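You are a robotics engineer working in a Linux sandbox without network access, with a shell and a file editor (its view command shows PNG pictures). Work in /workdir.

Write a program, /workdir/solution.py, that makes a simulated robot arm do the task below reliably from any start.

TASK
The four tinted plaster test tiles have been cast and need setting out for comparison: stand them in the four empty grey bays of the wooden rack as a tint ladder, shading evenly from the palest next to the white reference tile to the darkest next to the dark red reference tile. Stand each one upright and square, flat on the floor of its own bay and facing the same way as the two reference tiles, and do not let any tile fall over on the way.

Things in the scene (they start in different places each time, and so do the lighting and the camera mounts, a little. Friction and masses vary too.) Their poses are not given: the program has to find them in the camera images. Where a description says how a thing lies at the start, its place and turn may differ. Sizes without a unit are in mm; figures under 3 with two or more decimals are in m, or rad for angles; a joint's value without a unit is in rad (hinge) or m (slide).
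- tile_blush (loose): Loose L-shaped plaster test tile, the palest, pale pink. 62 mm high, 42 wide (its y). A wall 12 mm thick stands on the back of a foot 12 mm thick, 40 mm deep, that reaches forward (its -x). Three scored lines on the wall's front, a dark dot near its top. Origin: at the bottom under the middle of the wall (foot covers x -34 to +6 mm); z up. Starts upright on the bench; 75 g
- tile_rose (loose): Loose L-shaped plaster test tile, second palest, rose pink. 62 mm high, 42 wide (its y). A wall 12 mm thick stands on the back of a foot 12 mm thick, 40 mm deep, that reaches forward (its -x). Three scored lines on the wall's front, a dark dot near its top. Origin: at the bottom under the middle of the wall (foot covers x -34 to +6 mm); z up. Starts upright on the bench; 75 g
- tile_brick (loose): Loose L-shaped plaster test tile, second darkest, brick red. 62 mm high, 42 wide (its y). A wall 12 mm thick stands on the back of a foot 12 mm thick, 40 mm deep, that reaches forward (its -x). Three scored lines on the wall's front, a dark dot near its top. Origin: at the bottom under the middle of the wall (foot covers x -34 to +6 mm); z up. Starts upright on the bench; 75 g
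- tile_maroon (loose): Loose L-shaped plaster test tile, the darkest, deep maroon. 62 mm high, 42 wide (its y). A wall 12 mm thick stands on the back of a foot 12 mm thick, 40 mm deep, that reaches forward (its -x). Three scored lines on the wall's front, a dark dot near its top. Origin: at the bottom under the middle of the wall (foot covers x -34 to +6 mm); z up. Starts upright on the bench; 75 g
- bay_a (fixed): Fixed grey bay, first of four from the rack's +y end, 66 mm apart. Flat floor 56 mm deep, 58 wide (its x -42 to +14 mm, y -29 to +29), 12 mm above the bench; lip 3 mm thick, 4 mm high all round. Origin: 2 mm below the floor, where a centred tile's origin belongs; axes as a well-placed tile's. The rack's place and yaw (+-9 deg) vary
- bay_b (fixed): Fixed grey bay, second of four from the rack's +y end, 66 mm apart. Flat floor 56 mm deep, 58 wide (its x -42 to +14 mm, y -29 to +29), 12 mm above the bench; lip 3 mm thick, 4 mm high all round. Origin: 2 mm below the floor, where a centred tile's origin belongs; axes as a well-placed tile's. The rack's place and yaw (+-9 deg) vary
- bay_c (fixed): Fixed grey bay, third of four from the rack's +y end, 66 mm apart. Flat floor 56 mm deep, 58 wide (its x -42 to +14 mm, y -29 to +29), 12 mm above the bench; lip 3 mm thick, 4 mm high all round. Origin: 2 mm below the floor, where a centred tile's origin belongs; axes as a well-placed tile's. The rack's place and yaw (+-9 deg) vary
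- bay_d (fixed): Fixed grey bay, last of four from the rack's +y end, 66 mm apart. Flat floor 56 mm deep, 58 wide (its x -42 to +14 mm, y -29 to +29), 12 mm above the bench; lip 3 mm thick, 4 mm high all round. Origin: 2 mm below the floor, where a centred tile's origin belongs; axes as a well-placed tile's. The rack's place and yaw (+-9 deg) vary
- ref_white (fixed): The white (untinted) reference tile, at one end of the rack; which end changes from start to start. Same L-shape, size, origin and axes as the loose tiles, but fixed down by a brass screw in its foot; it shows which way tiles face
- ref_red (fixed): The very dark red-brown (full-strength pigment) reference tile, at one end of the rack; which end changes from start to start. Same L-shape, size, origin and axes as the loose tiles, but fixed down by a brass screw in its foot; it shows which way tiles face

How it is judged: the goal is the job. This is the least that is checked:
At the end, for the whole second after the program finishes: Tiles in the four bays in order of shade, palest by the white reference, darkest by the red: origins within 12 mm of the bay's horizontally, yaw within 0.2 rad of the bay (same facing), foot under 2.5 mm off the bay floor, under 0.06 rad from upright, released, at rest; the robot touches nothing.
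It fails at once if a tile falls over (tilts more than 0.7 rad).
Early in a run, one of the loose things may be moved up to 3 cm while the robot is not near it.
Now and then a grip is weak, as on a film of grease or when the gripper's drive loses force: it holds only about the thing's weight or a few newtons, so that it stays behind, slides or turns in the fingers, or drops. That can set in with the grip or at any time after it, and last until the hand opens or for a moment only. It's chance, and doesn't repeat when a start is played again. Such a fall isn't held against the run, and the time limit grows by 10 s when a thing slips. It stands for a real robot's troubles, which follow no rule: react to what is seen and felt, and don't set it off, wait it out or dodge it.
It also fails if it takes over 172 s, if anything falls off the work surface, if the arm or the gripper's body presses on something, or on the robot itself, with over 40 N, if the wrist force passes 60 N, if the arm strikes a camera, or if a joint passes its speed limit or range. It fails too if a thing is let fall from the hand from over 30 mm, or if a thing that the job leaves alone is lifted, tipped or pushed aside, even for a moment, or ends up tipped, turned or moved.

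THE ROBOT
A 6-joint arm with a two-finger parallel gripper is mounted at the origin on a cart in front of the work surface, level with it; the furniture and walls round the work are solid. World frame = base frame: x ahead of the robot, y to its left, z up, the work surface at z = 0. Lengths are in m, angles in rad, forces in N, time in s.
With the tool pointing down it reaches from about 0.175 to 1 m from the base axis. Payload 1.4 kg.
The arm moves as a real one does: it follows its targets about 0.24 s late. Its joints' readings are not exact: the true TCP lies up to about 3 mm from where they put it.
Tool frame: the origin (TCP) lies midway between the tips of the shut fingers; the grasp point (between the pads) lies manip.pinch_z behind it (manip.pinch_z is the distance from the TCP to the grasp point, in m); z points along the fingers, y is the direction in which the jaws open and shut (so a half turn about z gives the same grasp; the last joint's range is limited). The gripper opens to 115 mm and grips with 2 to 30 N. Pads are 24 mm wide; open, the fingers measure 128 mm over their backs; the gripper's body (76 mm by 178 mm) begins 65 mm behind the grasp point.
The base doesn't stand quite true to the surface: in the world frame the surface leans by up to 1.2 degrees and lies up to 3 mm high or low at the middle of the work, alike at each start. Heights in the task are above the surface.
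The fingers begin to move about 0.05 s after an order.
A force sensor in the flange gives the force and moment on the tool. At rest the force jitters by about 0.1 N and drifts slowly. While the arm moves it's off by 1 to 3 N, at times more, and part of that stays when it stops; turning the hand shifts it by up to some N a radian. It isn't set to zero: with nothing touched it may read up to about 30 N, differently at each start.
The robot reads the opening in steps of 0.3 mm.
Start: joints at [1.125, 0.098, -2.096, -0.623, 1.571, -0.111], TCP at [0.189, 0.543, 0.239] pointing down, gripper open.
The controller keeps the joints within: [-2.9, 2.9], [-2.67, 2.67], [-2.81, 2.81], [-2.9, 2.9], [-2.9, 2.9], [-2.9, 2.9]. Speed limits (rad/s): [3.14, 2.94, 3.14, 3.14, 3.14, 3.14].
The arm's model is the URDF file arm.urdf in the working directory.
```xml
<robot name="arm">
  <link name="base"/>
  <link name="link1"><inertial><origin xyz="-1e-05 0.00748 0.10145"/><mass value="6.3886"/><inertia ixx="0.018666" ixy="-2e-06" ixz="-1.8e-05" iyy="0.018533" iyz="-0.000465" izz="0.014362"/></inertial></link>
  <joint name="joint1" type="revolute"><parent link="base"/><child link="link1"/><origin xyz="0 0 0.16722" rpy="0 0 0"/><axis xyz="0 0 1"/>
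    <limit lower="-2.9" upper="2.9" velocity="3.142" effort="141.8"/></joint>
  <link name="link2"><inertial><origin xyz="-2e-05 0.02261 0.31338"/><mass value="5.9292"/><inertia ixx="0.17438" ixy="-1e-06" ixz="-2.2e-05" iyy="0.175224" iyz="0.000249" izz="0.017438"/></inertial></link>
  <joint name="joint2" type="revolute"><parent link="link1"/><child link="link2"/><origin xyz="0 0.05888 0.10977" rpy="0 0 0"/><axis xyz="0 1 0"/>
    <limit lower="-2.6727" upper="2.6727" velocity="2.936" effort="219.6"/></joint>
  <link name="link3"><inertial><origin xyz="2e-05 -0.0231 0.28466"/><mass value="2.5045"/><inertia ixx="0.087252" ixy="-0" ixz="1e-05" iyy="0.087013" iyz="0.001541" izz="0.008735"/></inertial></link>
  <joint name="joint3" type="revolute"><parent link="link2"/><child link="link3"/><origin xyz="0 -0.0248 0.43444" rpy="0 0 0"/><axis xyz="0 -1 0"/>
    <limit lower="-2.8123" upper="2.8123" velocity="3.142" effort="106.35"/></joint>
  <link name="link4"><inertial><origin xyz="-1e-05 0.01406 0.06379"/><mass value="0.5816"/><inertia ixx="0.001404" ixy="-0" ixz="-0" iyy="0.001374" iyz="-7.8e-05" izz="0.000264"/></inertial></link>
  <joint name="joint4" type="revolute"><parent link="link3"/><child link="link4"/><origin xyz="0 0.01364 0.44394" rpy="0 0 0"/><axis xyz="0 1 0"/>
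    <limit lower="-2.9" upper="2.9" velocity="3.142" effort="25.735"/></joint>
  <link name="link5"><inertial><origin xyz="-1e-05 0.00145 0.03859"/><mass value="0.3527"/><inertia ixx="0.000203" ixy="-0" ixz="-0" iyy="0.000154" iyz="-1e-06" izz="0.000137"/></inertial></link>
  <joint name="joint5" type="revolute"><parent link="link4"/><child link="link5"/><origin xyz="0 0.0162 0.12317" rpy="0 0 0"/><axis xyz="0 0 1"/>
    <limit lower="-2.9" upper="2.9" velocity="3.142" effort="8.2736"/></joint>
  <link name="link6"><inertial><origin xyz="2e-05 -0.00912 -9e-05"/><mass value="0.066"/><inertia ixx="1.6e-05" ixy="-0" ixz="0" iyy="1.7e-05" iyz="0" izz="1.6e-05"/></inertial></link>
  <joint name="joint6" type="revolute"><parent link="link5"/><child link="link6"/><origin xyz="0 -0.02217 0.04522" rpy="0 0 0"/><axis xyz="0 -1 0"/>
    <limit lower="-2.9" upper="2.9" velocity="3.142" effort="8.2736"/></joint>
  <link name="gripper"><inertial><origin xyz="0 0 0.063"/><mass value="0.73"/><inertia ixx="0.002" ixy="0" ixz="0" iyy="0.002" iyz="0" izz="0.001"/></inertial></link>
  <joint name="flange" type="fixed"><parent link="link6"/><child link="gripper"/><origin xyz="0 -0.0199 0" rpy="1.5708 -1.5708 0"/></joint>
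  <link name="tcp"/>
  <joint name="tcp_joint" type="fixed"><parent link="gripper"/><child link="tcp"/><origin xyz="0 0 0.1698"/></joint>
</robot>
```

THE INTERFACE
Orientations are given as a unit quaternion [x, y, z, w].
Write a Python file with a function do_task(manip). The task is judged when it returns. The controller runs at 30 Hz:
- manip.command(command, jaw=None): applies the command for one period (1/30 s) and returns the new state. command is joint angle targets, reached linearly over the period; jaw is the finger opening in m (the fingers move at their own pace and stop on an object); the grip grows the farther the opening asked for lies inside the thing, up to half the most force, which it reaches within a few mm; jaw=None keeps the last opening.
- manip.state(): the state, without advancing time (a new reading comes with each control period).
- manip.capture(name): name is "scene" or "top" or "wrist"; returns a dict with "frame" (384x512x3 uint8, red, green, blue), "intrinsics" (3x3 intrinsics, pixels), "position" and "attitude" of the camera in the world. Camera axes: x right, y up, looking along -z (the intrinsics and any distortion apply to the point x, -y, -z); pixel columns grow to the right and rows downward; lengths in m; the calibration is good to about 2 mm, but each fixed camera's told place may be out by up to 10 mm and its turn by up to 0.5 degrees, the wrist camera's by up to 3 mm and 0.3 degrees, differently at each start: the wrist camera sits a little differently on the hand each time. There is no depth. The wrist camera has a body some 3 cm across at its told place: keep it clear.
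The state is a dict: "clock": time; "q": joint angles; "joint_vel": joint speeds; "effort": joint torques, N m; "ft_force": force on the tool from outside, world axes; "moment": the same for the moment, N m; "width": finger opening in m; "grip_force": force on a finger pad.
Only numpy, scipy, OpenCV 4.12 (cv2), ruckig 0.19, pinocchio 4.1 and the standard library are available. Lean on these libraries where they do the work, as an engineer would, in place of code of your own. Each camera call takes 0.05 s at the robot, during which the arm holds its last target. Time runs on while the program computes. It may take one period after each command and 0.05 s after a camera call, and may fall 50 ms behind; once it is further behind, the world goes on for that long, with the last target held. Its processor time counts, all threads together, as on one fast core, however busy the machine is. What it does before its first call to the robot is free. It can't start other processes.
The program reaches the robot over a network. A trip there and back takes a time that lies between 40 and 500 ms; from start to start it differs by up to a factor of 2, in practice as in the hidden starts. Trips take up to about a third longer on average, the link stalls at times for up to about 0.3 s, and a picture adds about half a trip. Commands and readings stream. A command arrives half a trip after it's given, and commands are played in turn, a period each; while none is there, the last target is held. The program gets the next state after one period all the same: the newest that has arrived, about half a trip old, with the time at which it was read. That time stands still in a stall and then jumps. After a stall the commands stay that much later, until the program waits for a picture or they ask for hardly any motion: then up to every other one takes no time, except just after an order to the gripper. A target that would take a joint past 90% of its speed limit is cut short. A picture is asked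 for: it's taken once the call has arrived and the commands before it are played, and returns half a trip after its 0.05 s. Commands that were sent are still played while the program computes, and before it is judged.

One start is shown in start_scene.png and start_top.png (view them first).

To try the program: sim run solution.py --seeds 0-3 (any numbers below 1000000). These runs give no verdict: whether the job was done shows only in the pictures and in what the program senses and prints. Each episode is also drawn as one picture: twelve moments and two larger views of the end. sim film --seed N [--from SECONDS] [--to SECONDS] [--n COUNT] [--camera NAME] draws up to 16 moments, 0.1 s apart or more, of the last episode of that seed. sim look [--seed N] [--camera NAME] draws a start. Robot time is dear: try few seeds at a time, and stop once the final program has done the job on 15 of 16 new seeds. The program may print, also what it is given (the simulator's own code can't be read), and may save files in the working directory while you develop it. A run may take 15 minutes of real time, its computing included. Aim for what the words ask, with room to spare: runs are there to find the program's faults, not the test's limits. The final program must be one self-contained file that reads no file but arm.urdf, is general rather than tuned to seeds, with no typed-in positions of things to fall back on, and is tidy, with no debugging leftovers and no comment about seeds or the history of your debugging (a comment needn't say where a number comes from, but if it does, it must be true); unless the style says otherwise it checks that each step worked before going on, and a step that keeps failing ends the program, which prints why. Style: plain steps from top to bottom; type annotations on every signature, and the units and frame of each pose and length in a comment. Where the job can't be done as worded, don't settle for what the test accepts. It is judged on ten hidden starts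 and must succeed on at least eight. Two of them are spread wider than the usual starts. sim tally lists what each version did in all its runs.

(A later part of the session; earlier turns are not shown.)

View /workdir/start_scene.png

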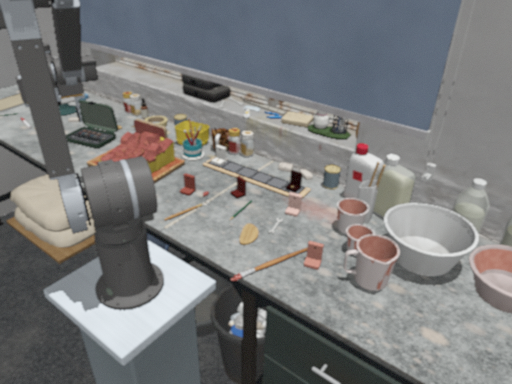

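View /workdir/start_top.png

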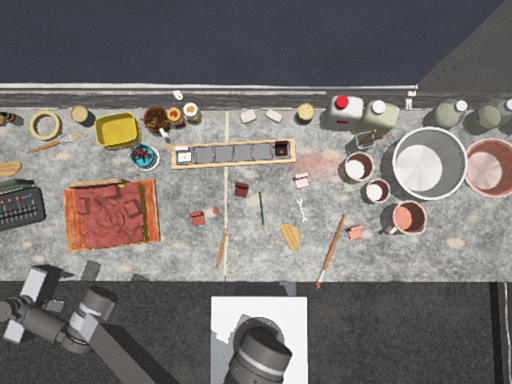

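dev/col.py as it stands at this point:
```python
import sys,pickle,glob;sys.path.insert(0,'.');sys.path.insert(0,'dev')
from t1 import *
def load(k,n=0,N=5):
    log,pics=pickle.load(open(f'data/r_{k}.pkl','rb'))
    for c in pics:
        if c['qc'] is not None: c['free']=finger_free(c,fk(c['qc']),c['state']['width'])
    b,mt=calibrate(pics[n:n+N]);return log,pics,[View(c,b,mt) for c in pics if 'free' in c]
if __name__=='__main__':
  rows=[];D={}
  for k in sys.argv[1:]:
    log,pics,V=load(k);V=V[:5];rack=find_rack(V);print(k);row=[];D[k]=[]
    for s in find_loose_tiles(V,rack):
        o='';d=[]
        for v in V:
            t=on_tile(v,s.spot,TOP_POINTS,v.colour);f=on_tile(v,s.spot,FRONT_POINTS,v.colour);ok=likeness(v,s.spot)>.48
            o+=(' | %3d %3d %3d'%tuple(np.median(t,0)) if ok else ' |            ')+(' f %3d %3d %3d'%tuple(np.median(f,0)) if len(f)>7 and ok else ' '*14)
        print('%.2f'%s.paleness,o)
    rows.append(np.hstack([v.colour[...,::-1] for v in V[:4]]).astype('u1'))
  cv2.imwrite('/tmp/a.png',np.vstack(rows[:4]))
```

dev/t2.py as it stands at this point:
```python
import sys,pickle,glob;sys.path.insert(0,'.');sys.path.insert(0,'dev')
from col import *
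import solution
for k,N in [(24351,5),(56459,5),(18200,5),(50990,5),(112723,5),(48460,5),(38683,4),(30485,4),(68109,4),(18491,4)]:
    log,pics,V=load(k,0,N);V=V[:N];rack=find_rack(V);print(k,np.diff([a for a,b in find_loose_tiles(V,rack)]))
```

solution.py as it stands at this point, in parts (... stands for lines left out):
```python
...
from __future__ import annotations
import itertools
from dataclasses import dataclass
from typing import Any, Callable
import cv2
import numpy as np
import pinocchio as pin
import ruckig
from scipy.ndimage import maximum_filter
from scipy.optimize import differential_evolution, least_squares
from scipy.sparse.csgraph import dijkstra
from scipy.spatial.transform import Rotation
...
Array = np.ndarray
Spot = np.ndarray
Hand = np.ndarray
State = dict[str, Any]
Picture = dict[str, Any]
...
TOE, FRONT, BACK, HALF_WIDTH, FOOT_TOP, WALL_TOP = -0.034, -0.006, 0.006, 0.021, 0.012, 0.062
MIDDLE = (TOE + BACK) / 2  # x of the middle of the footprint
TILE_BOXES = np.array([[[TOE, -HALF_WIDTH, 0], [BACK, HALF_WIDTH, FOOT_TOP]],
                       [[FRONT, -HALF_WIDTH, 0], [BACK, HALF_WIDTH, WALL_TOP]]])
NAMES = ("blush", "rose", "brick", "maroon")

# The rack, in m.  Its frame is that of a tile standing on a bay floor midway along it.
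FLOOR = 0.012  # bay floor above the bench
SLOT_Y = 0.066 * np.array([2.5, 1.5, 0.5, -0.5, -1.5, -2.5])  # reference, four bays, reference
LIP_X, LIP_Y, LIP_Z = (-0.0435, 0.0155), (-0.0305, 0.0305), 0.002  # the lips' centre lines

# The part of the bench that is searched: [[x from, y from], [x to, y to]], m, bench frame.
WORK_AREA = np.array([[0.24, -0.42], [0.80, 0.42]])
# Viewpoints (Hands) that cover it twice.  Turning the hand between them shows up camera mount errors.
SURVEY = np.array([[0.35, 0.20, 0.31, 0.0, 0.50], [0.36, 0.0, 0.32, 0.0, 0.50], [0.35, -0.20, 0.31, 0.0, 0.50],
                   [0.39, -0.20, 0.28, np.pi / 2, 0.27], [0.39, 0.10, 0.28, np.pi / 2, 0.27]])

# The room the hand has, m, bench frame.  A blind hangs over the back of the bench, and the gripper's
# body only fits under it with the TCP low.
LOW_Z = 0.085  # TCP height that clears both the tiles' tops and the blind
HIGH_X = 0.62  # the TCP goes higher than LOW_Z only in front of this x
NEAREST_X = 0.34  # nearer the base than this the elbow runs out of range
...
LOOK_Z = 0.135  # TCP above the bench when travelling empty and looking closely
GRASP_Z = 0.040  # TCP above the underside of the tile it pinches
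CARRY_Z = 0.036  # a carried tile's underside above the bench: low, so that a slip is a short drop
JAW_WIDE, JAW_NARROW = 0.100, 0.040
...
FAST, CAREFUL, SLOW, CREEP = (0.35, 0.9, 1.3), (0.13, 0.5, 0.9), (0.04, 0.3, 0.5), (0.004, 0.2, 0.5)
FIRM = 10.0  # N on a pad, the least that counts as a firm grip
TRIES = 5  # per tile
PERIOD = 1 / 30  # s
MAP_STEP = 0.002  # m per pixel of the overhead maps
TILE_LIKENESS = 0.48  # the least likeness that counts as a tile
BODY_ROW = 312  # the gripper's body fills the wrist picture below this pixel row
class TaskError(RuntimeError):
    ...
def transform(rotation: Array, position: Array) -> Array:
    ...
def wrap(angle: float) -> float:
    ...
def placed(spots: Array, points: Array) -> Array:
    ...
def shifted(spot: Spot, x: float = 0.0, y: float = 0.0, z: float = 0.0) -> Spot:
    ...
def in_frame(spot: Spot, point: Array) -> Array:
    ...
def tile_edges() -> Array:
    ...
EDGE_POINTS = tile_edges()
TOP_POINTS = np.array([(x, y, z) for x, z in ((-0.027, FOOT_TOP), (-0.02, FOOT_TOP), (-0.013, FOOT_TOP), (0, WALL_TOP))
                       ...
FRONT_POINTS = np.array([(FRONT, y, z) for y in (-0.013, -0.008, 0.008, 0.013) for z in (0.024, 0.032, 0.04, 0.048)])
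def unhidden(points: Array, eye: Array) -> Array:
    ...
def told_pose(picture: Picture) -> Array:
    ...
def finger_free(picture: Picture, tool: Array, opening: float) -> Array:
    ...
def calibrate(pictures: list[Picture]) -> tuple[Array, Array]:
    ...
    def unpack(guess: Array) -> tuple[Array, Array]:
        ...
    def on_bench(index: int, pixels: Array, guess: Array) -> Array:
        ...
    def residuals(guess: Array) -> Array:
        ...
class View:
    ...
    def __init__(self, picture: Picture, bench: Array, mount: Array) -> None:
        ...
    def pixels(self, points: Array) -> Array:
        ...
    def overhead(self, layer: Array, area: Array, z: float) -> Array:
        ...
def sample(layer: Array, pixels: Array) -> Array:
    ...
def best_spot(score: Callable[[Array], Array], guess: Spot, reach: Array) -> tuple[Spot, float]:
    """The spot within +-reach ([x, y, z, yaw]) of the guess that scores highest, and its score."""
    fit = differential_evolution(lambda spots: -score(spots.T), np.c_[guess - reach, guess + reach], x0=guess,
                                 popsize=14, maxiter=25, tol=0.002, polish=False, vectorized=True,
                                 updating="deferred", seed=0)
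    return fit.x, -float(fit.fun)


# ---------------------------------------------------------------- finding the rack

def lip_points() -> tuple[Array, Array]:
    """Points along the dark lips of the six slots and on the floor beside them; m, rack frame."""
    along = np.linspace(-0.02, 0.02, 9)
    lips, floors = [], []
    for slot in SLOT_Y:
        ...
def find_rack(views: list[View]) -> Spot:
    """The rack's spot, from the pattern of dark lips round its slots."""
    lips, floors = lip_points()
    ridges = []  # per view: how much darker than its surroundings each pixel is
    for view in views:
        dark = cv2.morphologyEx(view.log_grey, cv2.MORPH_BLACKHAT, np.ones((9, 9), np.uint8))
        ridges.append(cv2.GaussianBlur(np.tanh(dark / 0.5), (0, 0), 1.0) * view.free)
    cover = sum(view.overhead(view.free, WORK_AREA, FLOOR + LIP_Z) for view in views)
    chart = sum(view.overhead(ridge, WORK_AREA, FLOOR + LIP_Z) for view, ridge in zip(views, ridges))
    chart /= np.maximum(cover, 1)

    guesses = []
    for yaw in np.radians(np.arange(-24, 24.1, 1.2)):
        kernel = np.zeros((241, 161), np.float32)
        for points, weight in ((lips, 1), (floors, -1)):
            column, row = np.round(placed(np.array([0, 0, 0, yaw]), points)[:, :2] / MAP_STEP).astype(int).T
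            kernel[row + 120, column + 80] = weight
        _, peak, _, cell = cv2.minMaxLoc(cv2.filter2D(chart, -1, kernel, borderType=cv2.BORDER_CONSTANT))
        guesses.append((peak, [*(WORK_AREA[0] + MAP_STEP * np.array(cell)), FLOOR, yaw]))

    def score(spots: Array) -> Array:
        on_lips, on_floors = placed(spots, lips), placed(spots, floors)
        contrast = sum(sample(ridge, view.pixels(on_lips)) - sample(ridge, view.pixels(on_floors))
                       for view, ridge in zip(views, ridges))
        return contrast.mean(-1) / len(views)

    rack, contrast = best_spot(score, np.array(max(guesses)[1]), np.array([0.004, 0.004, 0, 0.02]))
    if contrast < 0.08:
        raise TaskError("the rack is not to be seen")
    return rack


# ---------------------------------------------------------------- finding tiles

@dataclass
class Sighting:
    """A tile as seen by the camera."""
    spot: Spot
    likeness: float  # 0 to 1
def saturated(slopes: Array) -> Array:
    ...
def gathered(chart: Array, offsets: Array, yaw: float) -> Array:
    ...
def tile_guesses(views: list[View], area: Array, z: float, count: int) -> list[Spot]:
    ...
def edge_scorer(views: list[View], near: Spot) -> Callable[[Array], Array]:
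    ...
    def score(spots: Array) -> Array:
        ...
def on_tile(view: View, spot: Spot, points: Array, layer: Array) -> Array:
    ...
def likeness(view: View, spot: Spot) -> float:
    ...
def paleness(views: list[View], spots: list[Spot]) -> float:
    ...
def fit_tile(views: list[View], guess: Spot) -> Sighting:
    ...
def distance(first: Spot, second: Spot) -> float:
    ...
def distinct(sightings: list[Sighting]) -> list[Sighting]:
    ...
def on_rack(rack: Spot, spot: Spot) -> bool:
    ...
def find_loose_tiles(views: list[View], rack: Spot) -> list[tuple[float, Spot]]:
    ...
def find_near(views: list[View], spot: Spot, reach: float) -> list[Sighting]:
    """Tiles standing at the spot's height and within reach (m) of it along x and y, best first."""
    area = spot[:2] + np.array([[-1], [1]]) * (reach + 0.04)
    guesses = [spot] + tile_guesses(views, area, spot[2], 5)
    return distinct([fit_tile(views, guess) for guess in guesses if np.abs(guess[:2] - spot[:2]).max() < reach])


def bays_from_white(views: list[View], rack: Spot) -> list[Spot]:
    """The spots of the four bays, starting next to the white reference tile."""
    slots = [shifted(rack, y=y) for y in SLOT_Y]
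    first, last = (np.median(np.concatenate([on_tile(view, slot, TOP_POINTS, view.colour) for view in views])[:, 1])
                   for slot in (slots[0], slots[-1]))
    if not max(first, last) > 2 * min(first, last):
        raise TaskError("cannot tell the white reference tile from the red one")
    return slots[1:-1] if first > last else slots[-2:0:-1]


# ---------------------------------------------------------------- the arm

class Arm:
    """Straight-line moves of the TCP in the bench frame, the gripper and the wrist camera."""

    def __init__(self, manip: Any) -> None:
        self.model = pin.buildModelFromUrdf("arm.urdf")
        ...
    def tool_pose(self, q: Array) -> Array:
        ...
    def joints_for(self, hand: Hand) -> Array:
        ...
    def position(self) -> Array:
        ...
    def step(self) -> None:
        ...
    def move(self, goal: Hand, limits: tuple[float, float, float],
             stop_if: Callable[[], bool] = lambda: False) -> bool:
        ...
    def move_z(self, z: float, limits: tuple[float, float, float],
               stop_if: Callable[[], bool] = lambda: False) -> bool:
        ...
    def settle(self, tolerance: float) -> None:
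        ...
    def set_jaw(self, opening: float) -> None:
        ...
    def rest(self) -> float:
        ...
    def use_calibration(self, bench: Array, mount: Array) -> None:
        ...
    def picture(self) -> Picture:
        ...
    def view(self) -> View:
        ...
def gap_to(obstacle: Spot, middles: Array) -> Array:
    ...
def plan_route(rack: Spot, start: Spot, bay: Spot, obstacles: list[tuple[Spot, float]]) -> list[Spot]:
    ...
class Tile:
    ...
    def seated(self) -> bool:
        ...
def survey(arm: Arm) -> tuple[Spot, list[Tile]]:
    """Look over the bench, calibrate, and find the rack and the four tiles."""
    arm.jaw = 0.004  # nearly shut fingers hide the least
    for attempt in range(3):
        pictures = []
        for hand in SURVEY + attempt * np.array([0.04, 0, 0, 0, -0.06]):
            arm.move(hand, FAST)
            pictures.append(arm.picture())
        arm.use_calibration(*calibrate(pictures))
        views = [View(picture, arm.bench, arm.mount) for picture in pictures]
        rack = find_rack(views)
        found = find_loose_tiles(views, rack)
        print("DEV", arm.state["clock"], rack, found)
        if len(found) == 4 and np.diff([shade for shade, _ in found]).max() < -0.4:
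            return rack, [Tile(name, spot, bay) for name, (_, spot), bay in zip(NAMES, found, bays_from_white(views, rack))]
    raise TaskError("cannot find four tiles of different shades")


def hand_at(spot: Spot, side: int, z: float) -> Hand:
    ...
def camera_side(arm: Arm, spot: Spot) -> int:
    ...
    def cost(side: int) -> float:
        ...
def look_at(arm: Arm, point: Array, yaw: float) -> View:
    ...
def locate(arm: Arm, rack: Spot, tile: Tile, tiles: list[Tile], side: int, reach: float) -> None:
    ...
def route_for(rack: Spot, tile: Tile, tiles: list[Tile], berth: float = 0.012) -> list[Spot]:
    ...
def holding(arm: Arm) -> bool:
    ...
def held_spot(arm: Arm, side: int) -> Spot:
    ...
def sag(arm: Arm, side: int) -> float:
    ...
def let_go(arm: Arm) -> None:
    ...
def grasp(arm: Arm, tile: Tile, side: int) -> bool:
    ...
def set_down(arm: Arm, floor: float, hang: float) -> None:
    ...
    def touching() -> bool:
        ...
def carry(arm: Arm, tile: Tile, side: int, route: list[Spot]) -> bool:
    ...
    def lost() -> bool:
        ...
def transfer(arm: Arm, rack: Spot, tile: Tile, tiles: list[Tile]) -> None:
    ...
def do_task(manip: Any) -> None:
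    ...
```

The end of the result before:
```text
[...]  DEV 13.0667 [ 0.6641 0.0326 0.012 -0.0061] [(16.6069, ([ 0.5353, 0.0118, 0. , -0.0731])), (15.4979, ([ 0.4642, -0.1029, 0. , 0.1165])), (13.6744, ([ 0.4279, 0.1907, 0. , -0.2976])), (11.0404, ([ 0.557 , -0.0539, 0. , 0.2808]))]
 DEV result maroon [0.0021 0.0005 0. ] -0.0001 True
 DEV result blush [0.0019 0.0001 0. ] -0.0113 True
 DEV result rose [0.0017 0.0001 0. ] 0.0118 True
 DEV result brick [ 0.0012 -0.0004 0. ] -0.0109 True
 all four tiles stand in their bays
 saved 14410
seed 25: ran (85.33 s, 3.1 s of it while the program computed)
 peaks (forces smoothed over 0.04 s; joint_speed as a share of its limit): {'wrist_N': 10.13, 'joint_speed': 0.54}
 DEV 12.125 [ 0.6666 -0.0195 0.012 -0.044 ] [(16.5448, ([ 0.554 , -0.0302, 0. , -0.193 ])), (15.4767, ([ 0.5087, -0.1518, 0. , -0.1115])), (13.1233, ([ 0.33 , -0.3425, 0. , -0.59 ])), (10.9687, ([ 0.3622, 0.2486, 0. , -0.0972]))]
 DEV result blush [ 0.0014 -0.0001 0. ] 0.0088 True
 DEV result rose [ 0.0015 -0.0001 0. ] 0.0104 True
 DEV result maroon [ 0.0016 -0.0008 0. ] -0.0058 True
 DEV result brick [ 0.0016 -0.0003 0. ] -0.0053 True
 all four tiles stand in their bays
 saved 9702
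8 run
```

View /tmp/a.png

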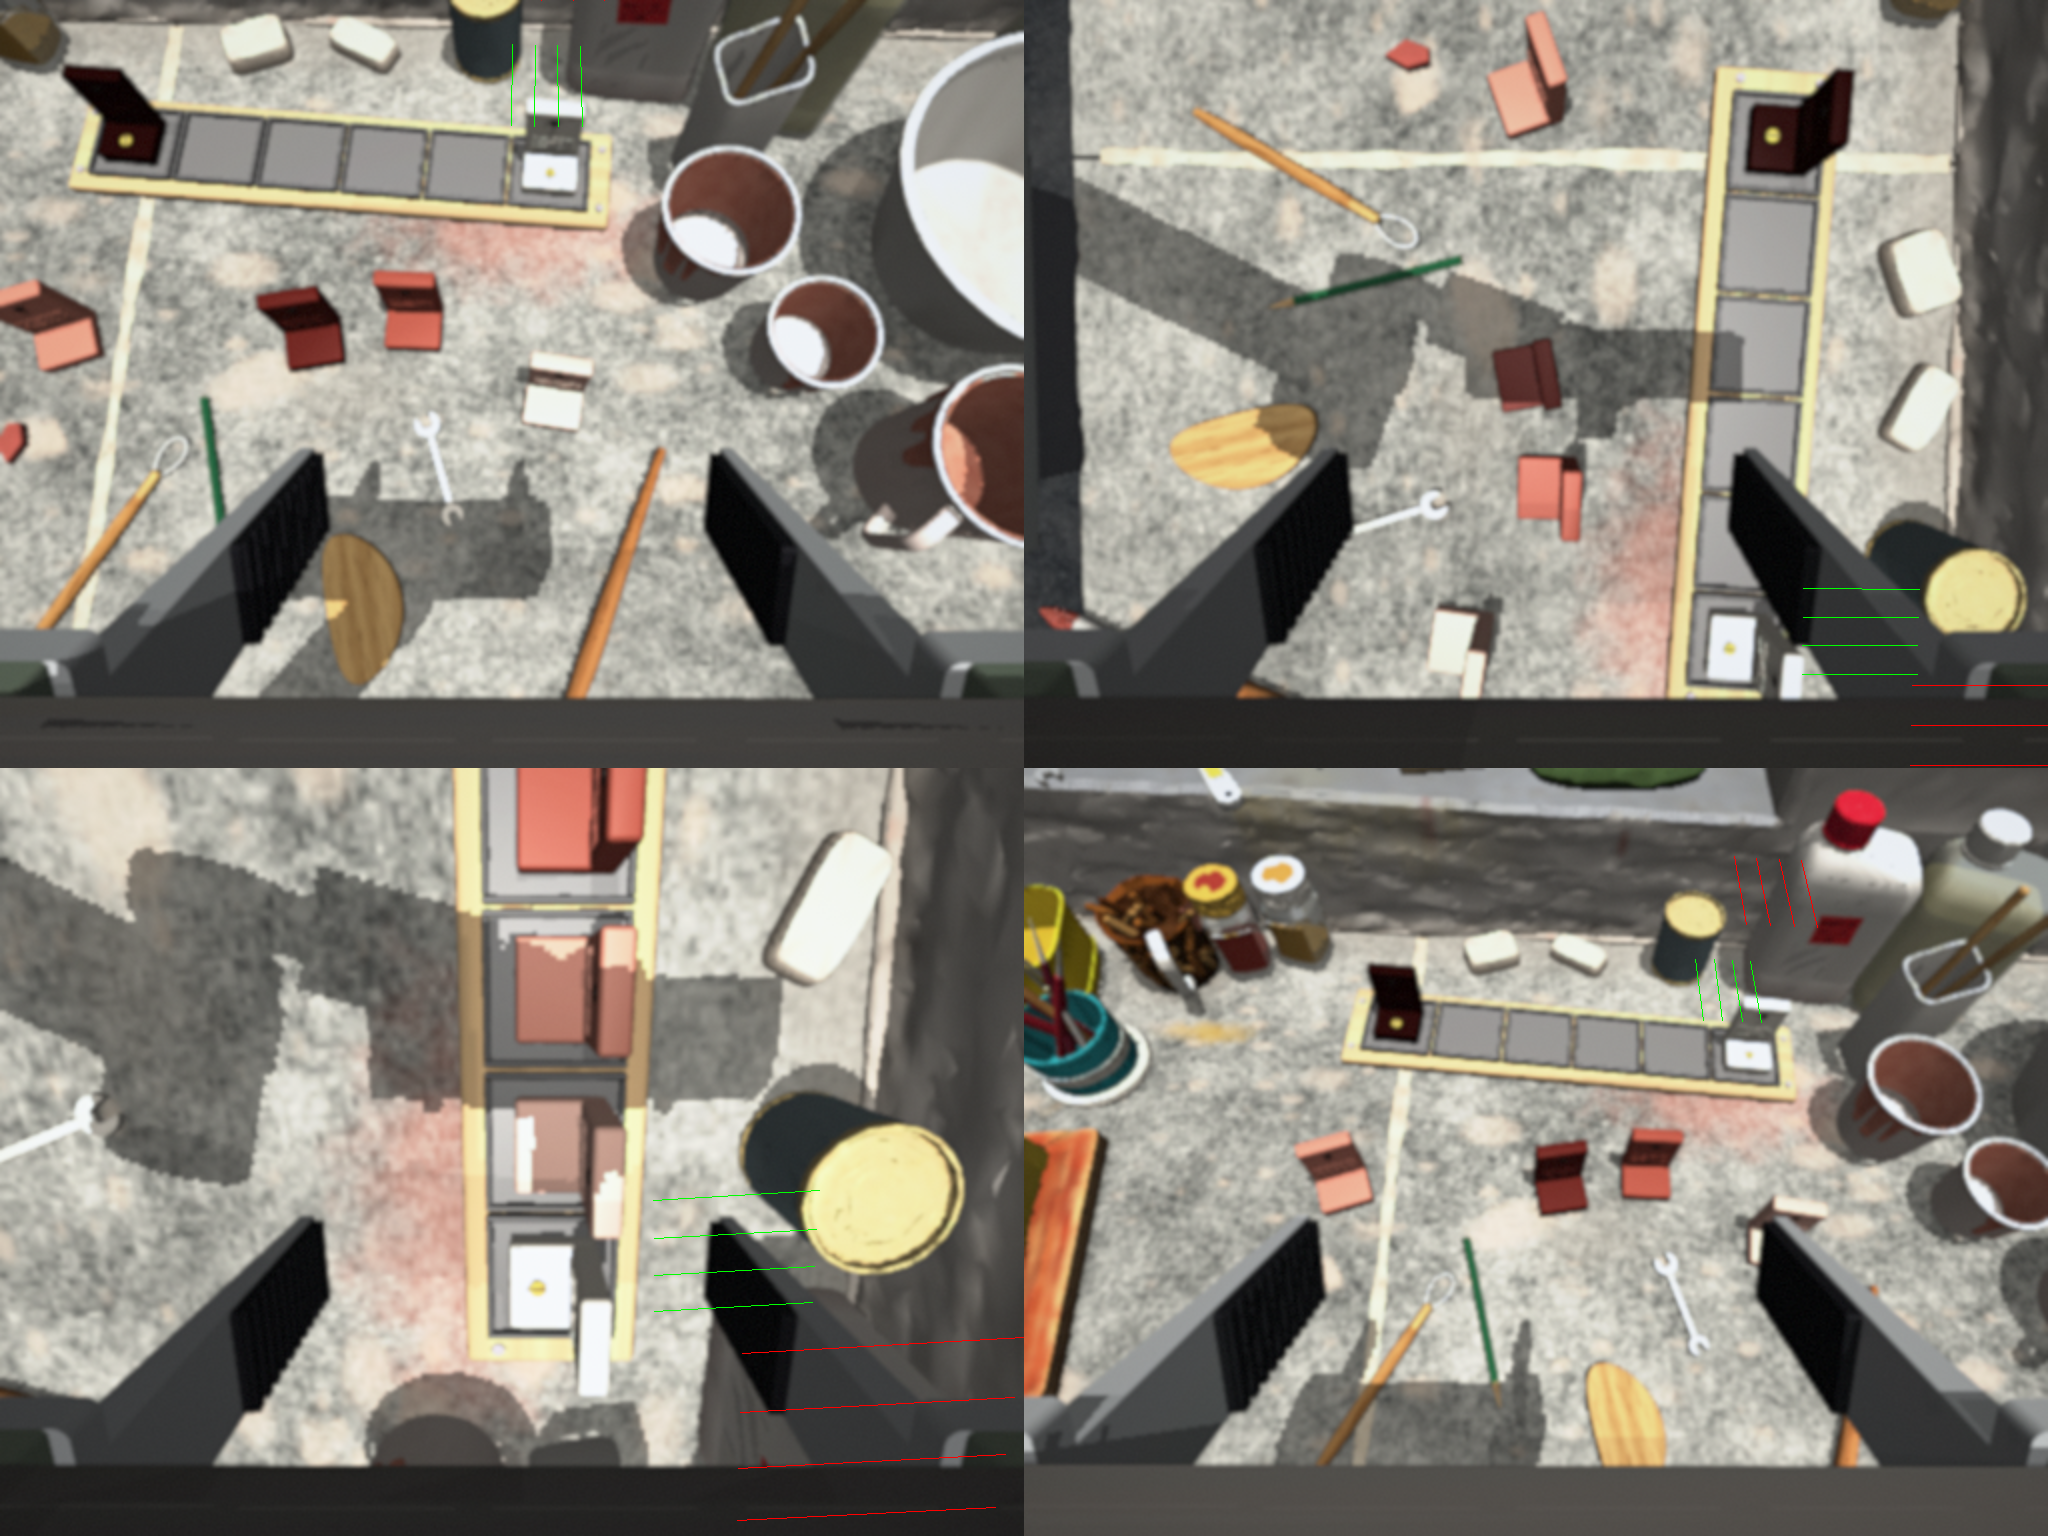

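```bash
cd /workdir; cat > dev/t6.py <<'E'
import sys;sys.path.insert(0,'.');sys.path.insert(0,'dev')
from col import *
rows=[]
for k in sys.argv[1:]:
    log,pics,V=load(k);V=V[:5];rack=find_rack(V);ims=[];T=find_loose_tiles(V,rack)
    for v in V:
        im=(v.colour*(.6+.4*v.free[...,None])).astype('u1')[...,::-1].copy()
        for p in v.pixels(placed(rack,lip_points()[0])): cv2.circle(im,tuple(np.int32(np.round(p))),0,(0,0,255),-1)
        ims.append(im)
    ims.append(ims[0]*0);rows+=[np.hstack(ims[:3]),np.hstack(ims[3:])]
cv2.imwrite('/tmp/a.png',np.vstack(rows))
E
python3 dev/t6.py 96907 117213; grep -A22 "^seed 22" dev/last.log | tail -n 8;  grep -B4 -A3 "slipped" dev/last.log
```

View /tmp/a.png

```text
DEV cues 0.65 0.22 5.08 4
DEV cues 0.53 0.16 5.0 3
DEV cues 0.81 0.22 5.08 3
DEV cues 0.49 0.073 4.57 2
DEV cues 0.64 0.22 5.08 4
DEV cues 0.78 0.22 5.08 5
DEV cues 0.36 0.08 4.62 4
DEV cues 0.47 0.163 5.08 3
 DEV result maroon [0.002 0.0005 0. ] 0.0132 True
 DEV 54.1167 blush [ 0.4487 0.0633 0. -0.2976] [(([ 0.4489, 0.0627, 0. , -0.3595]), L0.51)]
--
seed 22 drawn, picture: /workdir/pics/film_25_22.png
seed 23 drawn, picture: /workdir/pics/film_25_23.png
seed 24 drawn, picture: /workdir/pics/film_25_24.png
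seed 25 drawn, picture: /workdir/pics/film_25_25.png
8 run
 DEV result maroon [0.002 0.0005 0. ] 0.0132 True
 DEV 54.1167 blush [ 0.4487 0.0633 0. -0.2976] [(([ 0.4489, 0.0627, 0. , -0.3595]), L0.51)]
 DEV route [([ 0.5503, -0.0144, 0.012 , 0.0387]), ([ 0.6163, -0.0119, 0.012 , 0.0387])]
 DEV sag 59.4417 [ 0.0015 -0. -0.0215] 0.3047 0.0
 the blush tile slipped
 DEV 62.5417 blush [ 0.4487 0.0628 0.036 -0.3595] [(([ 0.4506, 0.0623, 0. , -0.3595]), L0.60)]
 DEV result blush [-0.1626 0.0805 -0.012 ] -0.3981 False
 DEV 63.65 blush [ 0.4506 0.0623 0. -0.3595] [(([ 0.4506, 0.0622, 0. , -0.3611]), L0.62)]
```

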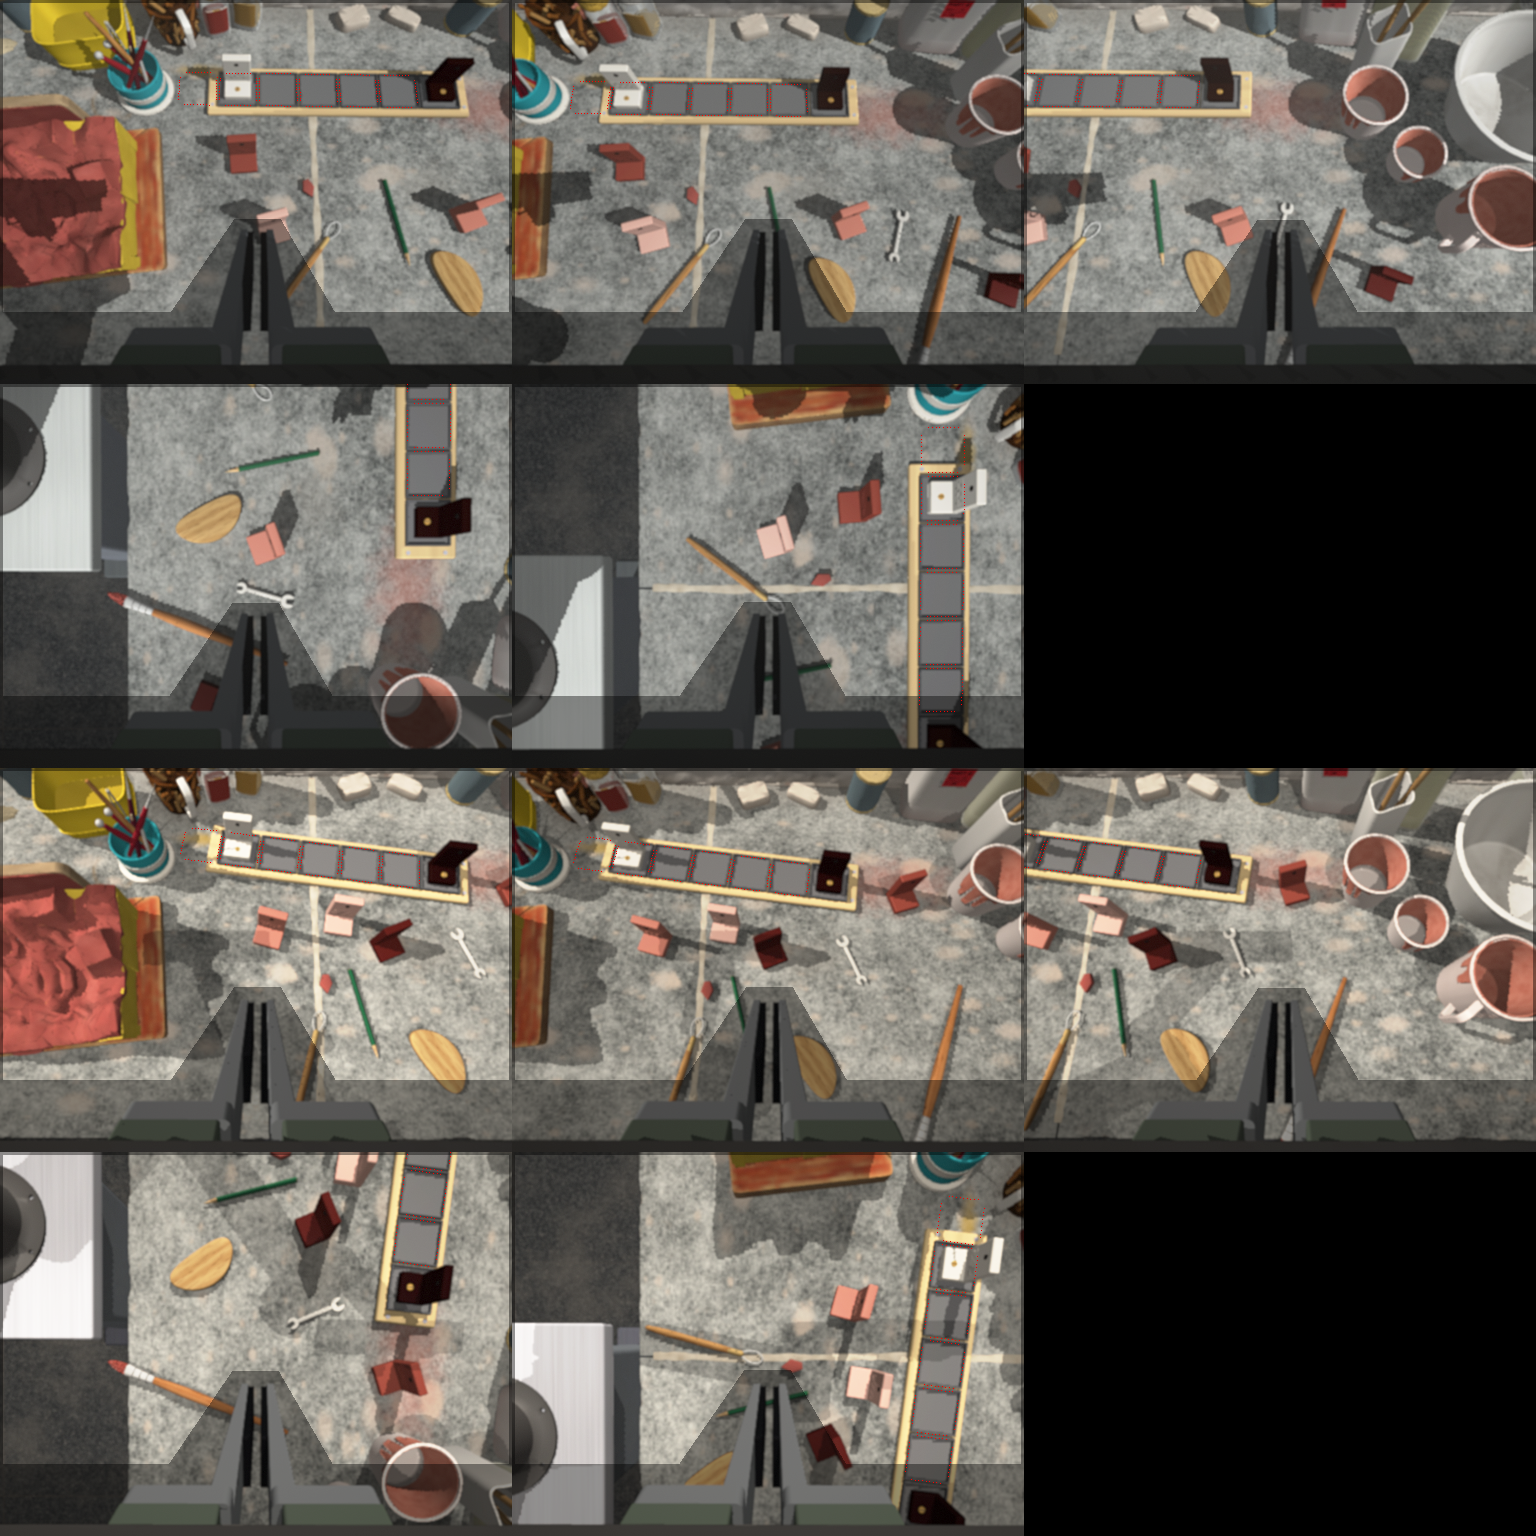

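```bash
cd /workdir; python3 - <<'E'
s=open('solution.py').read()
def rep(a,b,n=1):
    global s
    assert s.count(a)>=1,a
    s=s.replace(a,b)
def between(a,b,new):
    global s
    i=s.index(a);j=s.index(b,i);s=s[:i]+new+s[j:]
between("    rack, contrast = best_spot","    if contrast",'''    def reference_edges(rack: Spot) -> float:
        ends = [shifted(rack, y=y) for y in SLOT_Y[[0, -1]]]
        return min(best_spot(edge_scorer(views, end), end, np.array([0.003, 0.003, 0, 0]))[1] for end in ends)

    # The pattern repeats, so it may have matched a slot or two along: the reference tiles settle that.
    reach = np.array([0.004, 0.004, 0, 0.02])
    rack, _ = best_spot(score, np.array(max(guesses)[1]), reach)
    print("DEV ends", [round(reference_edges(shifted(rack, y=PITCH * slots)), 2) for slots in range(-2, 3)])
    rack = max((shifted(rack, y=PITCH * slots) for slots in range(-2, 3)), key=reference_edges)
    rack, contrast = best_spot(score, rack, reach / 2)
    print("DEV contrast", contrast)
''')
rep("SLOT_Y = 0.066 *","PITCH = 0.066\nSLOT_Y = PITCH *")
rep('''"""The rack's spot, from the pattern of dark lips round its slots."""''','''"""The rack's spot, from the pattern of dark lips round its slots and the tiles at its ends."""''')
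# move the rack section below the tile-edge helpers it now uses
i=s.index("# ---------------------------------------------------------------- finding the rack");j=s.index("# ---------------------------------------------------------------- finding tiles")
rack=s[i:j];s=s[:i]+s[j:]
i=s.index("def bays_from_white");j=s.index("# ---------------------------------------------------------------- the arm")
s=s[:i]+rack+s[i:]
rep("[0.39, -0.20, 0.28, np.pi / 2, 0.27], [0.39, 0.10, 0.28","[0.39, -0.26, 0.29, np.pi / 2, 0.27], [0.39, 0.10, 0.29")
rep('''    for attempt in range(3):
        pictures = []
        for hand in SURVEY + attempt * np.array([0.04, 0, 0, 0, -0.06]):''','''    for change in ([0, 0, 0, 0, 0], [0, 0.03, 0, 0, -0.12], [0.05, -0.03, 0, 0, 0]):  # a repeat looks from elsewhere
        pictures = []
        for hand in SURVEY + change:''')
open('solution.py','w').write(s)
E
cat > dev/t2.py <<'E'
import sys,pickle,glob;sys.path.insert(0,'.');sys.path.insert(0,'dev')
from col import *
for k in [96907,117213,24351,56459,18200,50990,112723,48460,38094,58197,36596,14410,9702]:
    log,pics,V=load(k);V=V[:5];rack=find_rack(V);print(k,rack,bays_from_white(V,rack)[0])
E
python3 dev/t2.py; grep -o "DEV [0-9.]* [a-z]* .*L0...)" dev/all.log | sed 's/DEV [0-9.]* \([a-z]*\) .*L\(0...\))/\2 \1/' | sort | head -n 20 | tr '\n' ' '; grep -c "\[\]" dev/all.log
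```

```text
DEV ends [0.13, 0.56, 0.12, 0.1, 0.13]
DEV contrast 0.23093505203723907
96907 [ 0.6379  0.0727  0.012  -0.001 ] [ 0.638   0.1717  0.012  -0.001 ]
DEV ends [0.25, 0.61, 0.2, 0.18, 0.21]
DEV contrast 0.25864923000335693
117213 [ 0.6315  0.0708  0.012  -0.1219] [ 0.6436  0.1691  0.012  -0.1219]
DEV ends [0.16, 0.17, 0.6, 0.18, 0.18]
DEV contrast 0.2592473030090332
24351 [ 0.5418  0.0669  0.012  -0.076 ] [ 0.5493  0.1656  0.012  -0.076 ]
DEV ends [0.13, 0.16, 0.54, 0.13, 0.13]
DEV contrast 0.2299303561449051
56459 [0.6161 0.0574 0.012  0.1016] [0.6061 0.1559 0.012  0.1016]
DEV ends [0.15, 0.15, 0.61, 0.16, 0.16]
DEV contrast 0.31209564208984375
18200 [ 0.6243 -0.0024  0.012  -0.143 ] [ 0.6384  0.0956  0.012  -0.143 ]
DEV ends [0.16, 0.15, 0.54, 0.17, 0.16]
DEV contrast 0.2806631028652191
50990 [ 0.6136 -0.0363  0.012  -0.0503] [ 0.6185  0.0625  0.012  -0.0503]
DEV ends [0.13, 0.16, 0.62, 0.14, 0.14]
DEV contrast 0.32576367259025574
112723 [ 0.6563 -0.0043  0.012  -0.0468] [ 0.6516 -0.1032  0.012  -0.0468]
DEV ends [0.14, 0.17, 0.62, 0.15, 0.15]
DEV contrast 0.24147145450115204
48460 [ 0.6417  0.0405  0.012  -0.1305] [ 0.6288 -0.0577  0.012  -0.1305]
DEV ends [0.15, 0.17, 0.62, 0.18, 0.15]
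DEV contrast 0.267640084028244
38094 [ 0.6398  0.0478  0.012  -0.1379] [ 0.6534  0.1458  0.012  -0.1379]
DEV ends [0.19, 0.2, 0.66, 0.22, 0.19]
DEV contrast 0.32211560010910034
58197 [ 0.5603  0.0004  0.012  -0.1293] [ 0.5731  0.0986  0.012  -0.1293]
DEV ends [0.15, 0.16, 0.63, 0.16, 0.15]
DEV contrast 0.27741268277168274
36596 [0.6124 0.0871 0.012  0.0388] [ 0.6163 -0.0118  0.012   0.0388]
DEV ends [0.13, 0.14, 0.64, 0.15, 0.15]
DEV contrast 0.35320621728897095
14410 [ 0.6641  0.0326  0.012  -0.0061] [ 0.6635 -0.0664  0.012  -0.0061]
DEV ends [0.16, 0.17, 0.56, 0.2, 0.17]
DEV contrast 0.26314544677734375
9702 [ 0.6666 -0.0195  0.012  -0.044 ] [ 0.6623 -0.1184  0.012  -0.044 ]
0.51 blush 0.56 blush 0.56 rose 0.59 blush 0.59 blush 0.60 blush 0.60 maroon 0.62 blush 0.62 brick 0.62 rose 0.63 blush 0.64 blush 0.64 blush 0.64 blush 0.65 blush 0.65 brick 0.65 maroon 0.65 maroon 0.66 brick 0.66 brick 2
```

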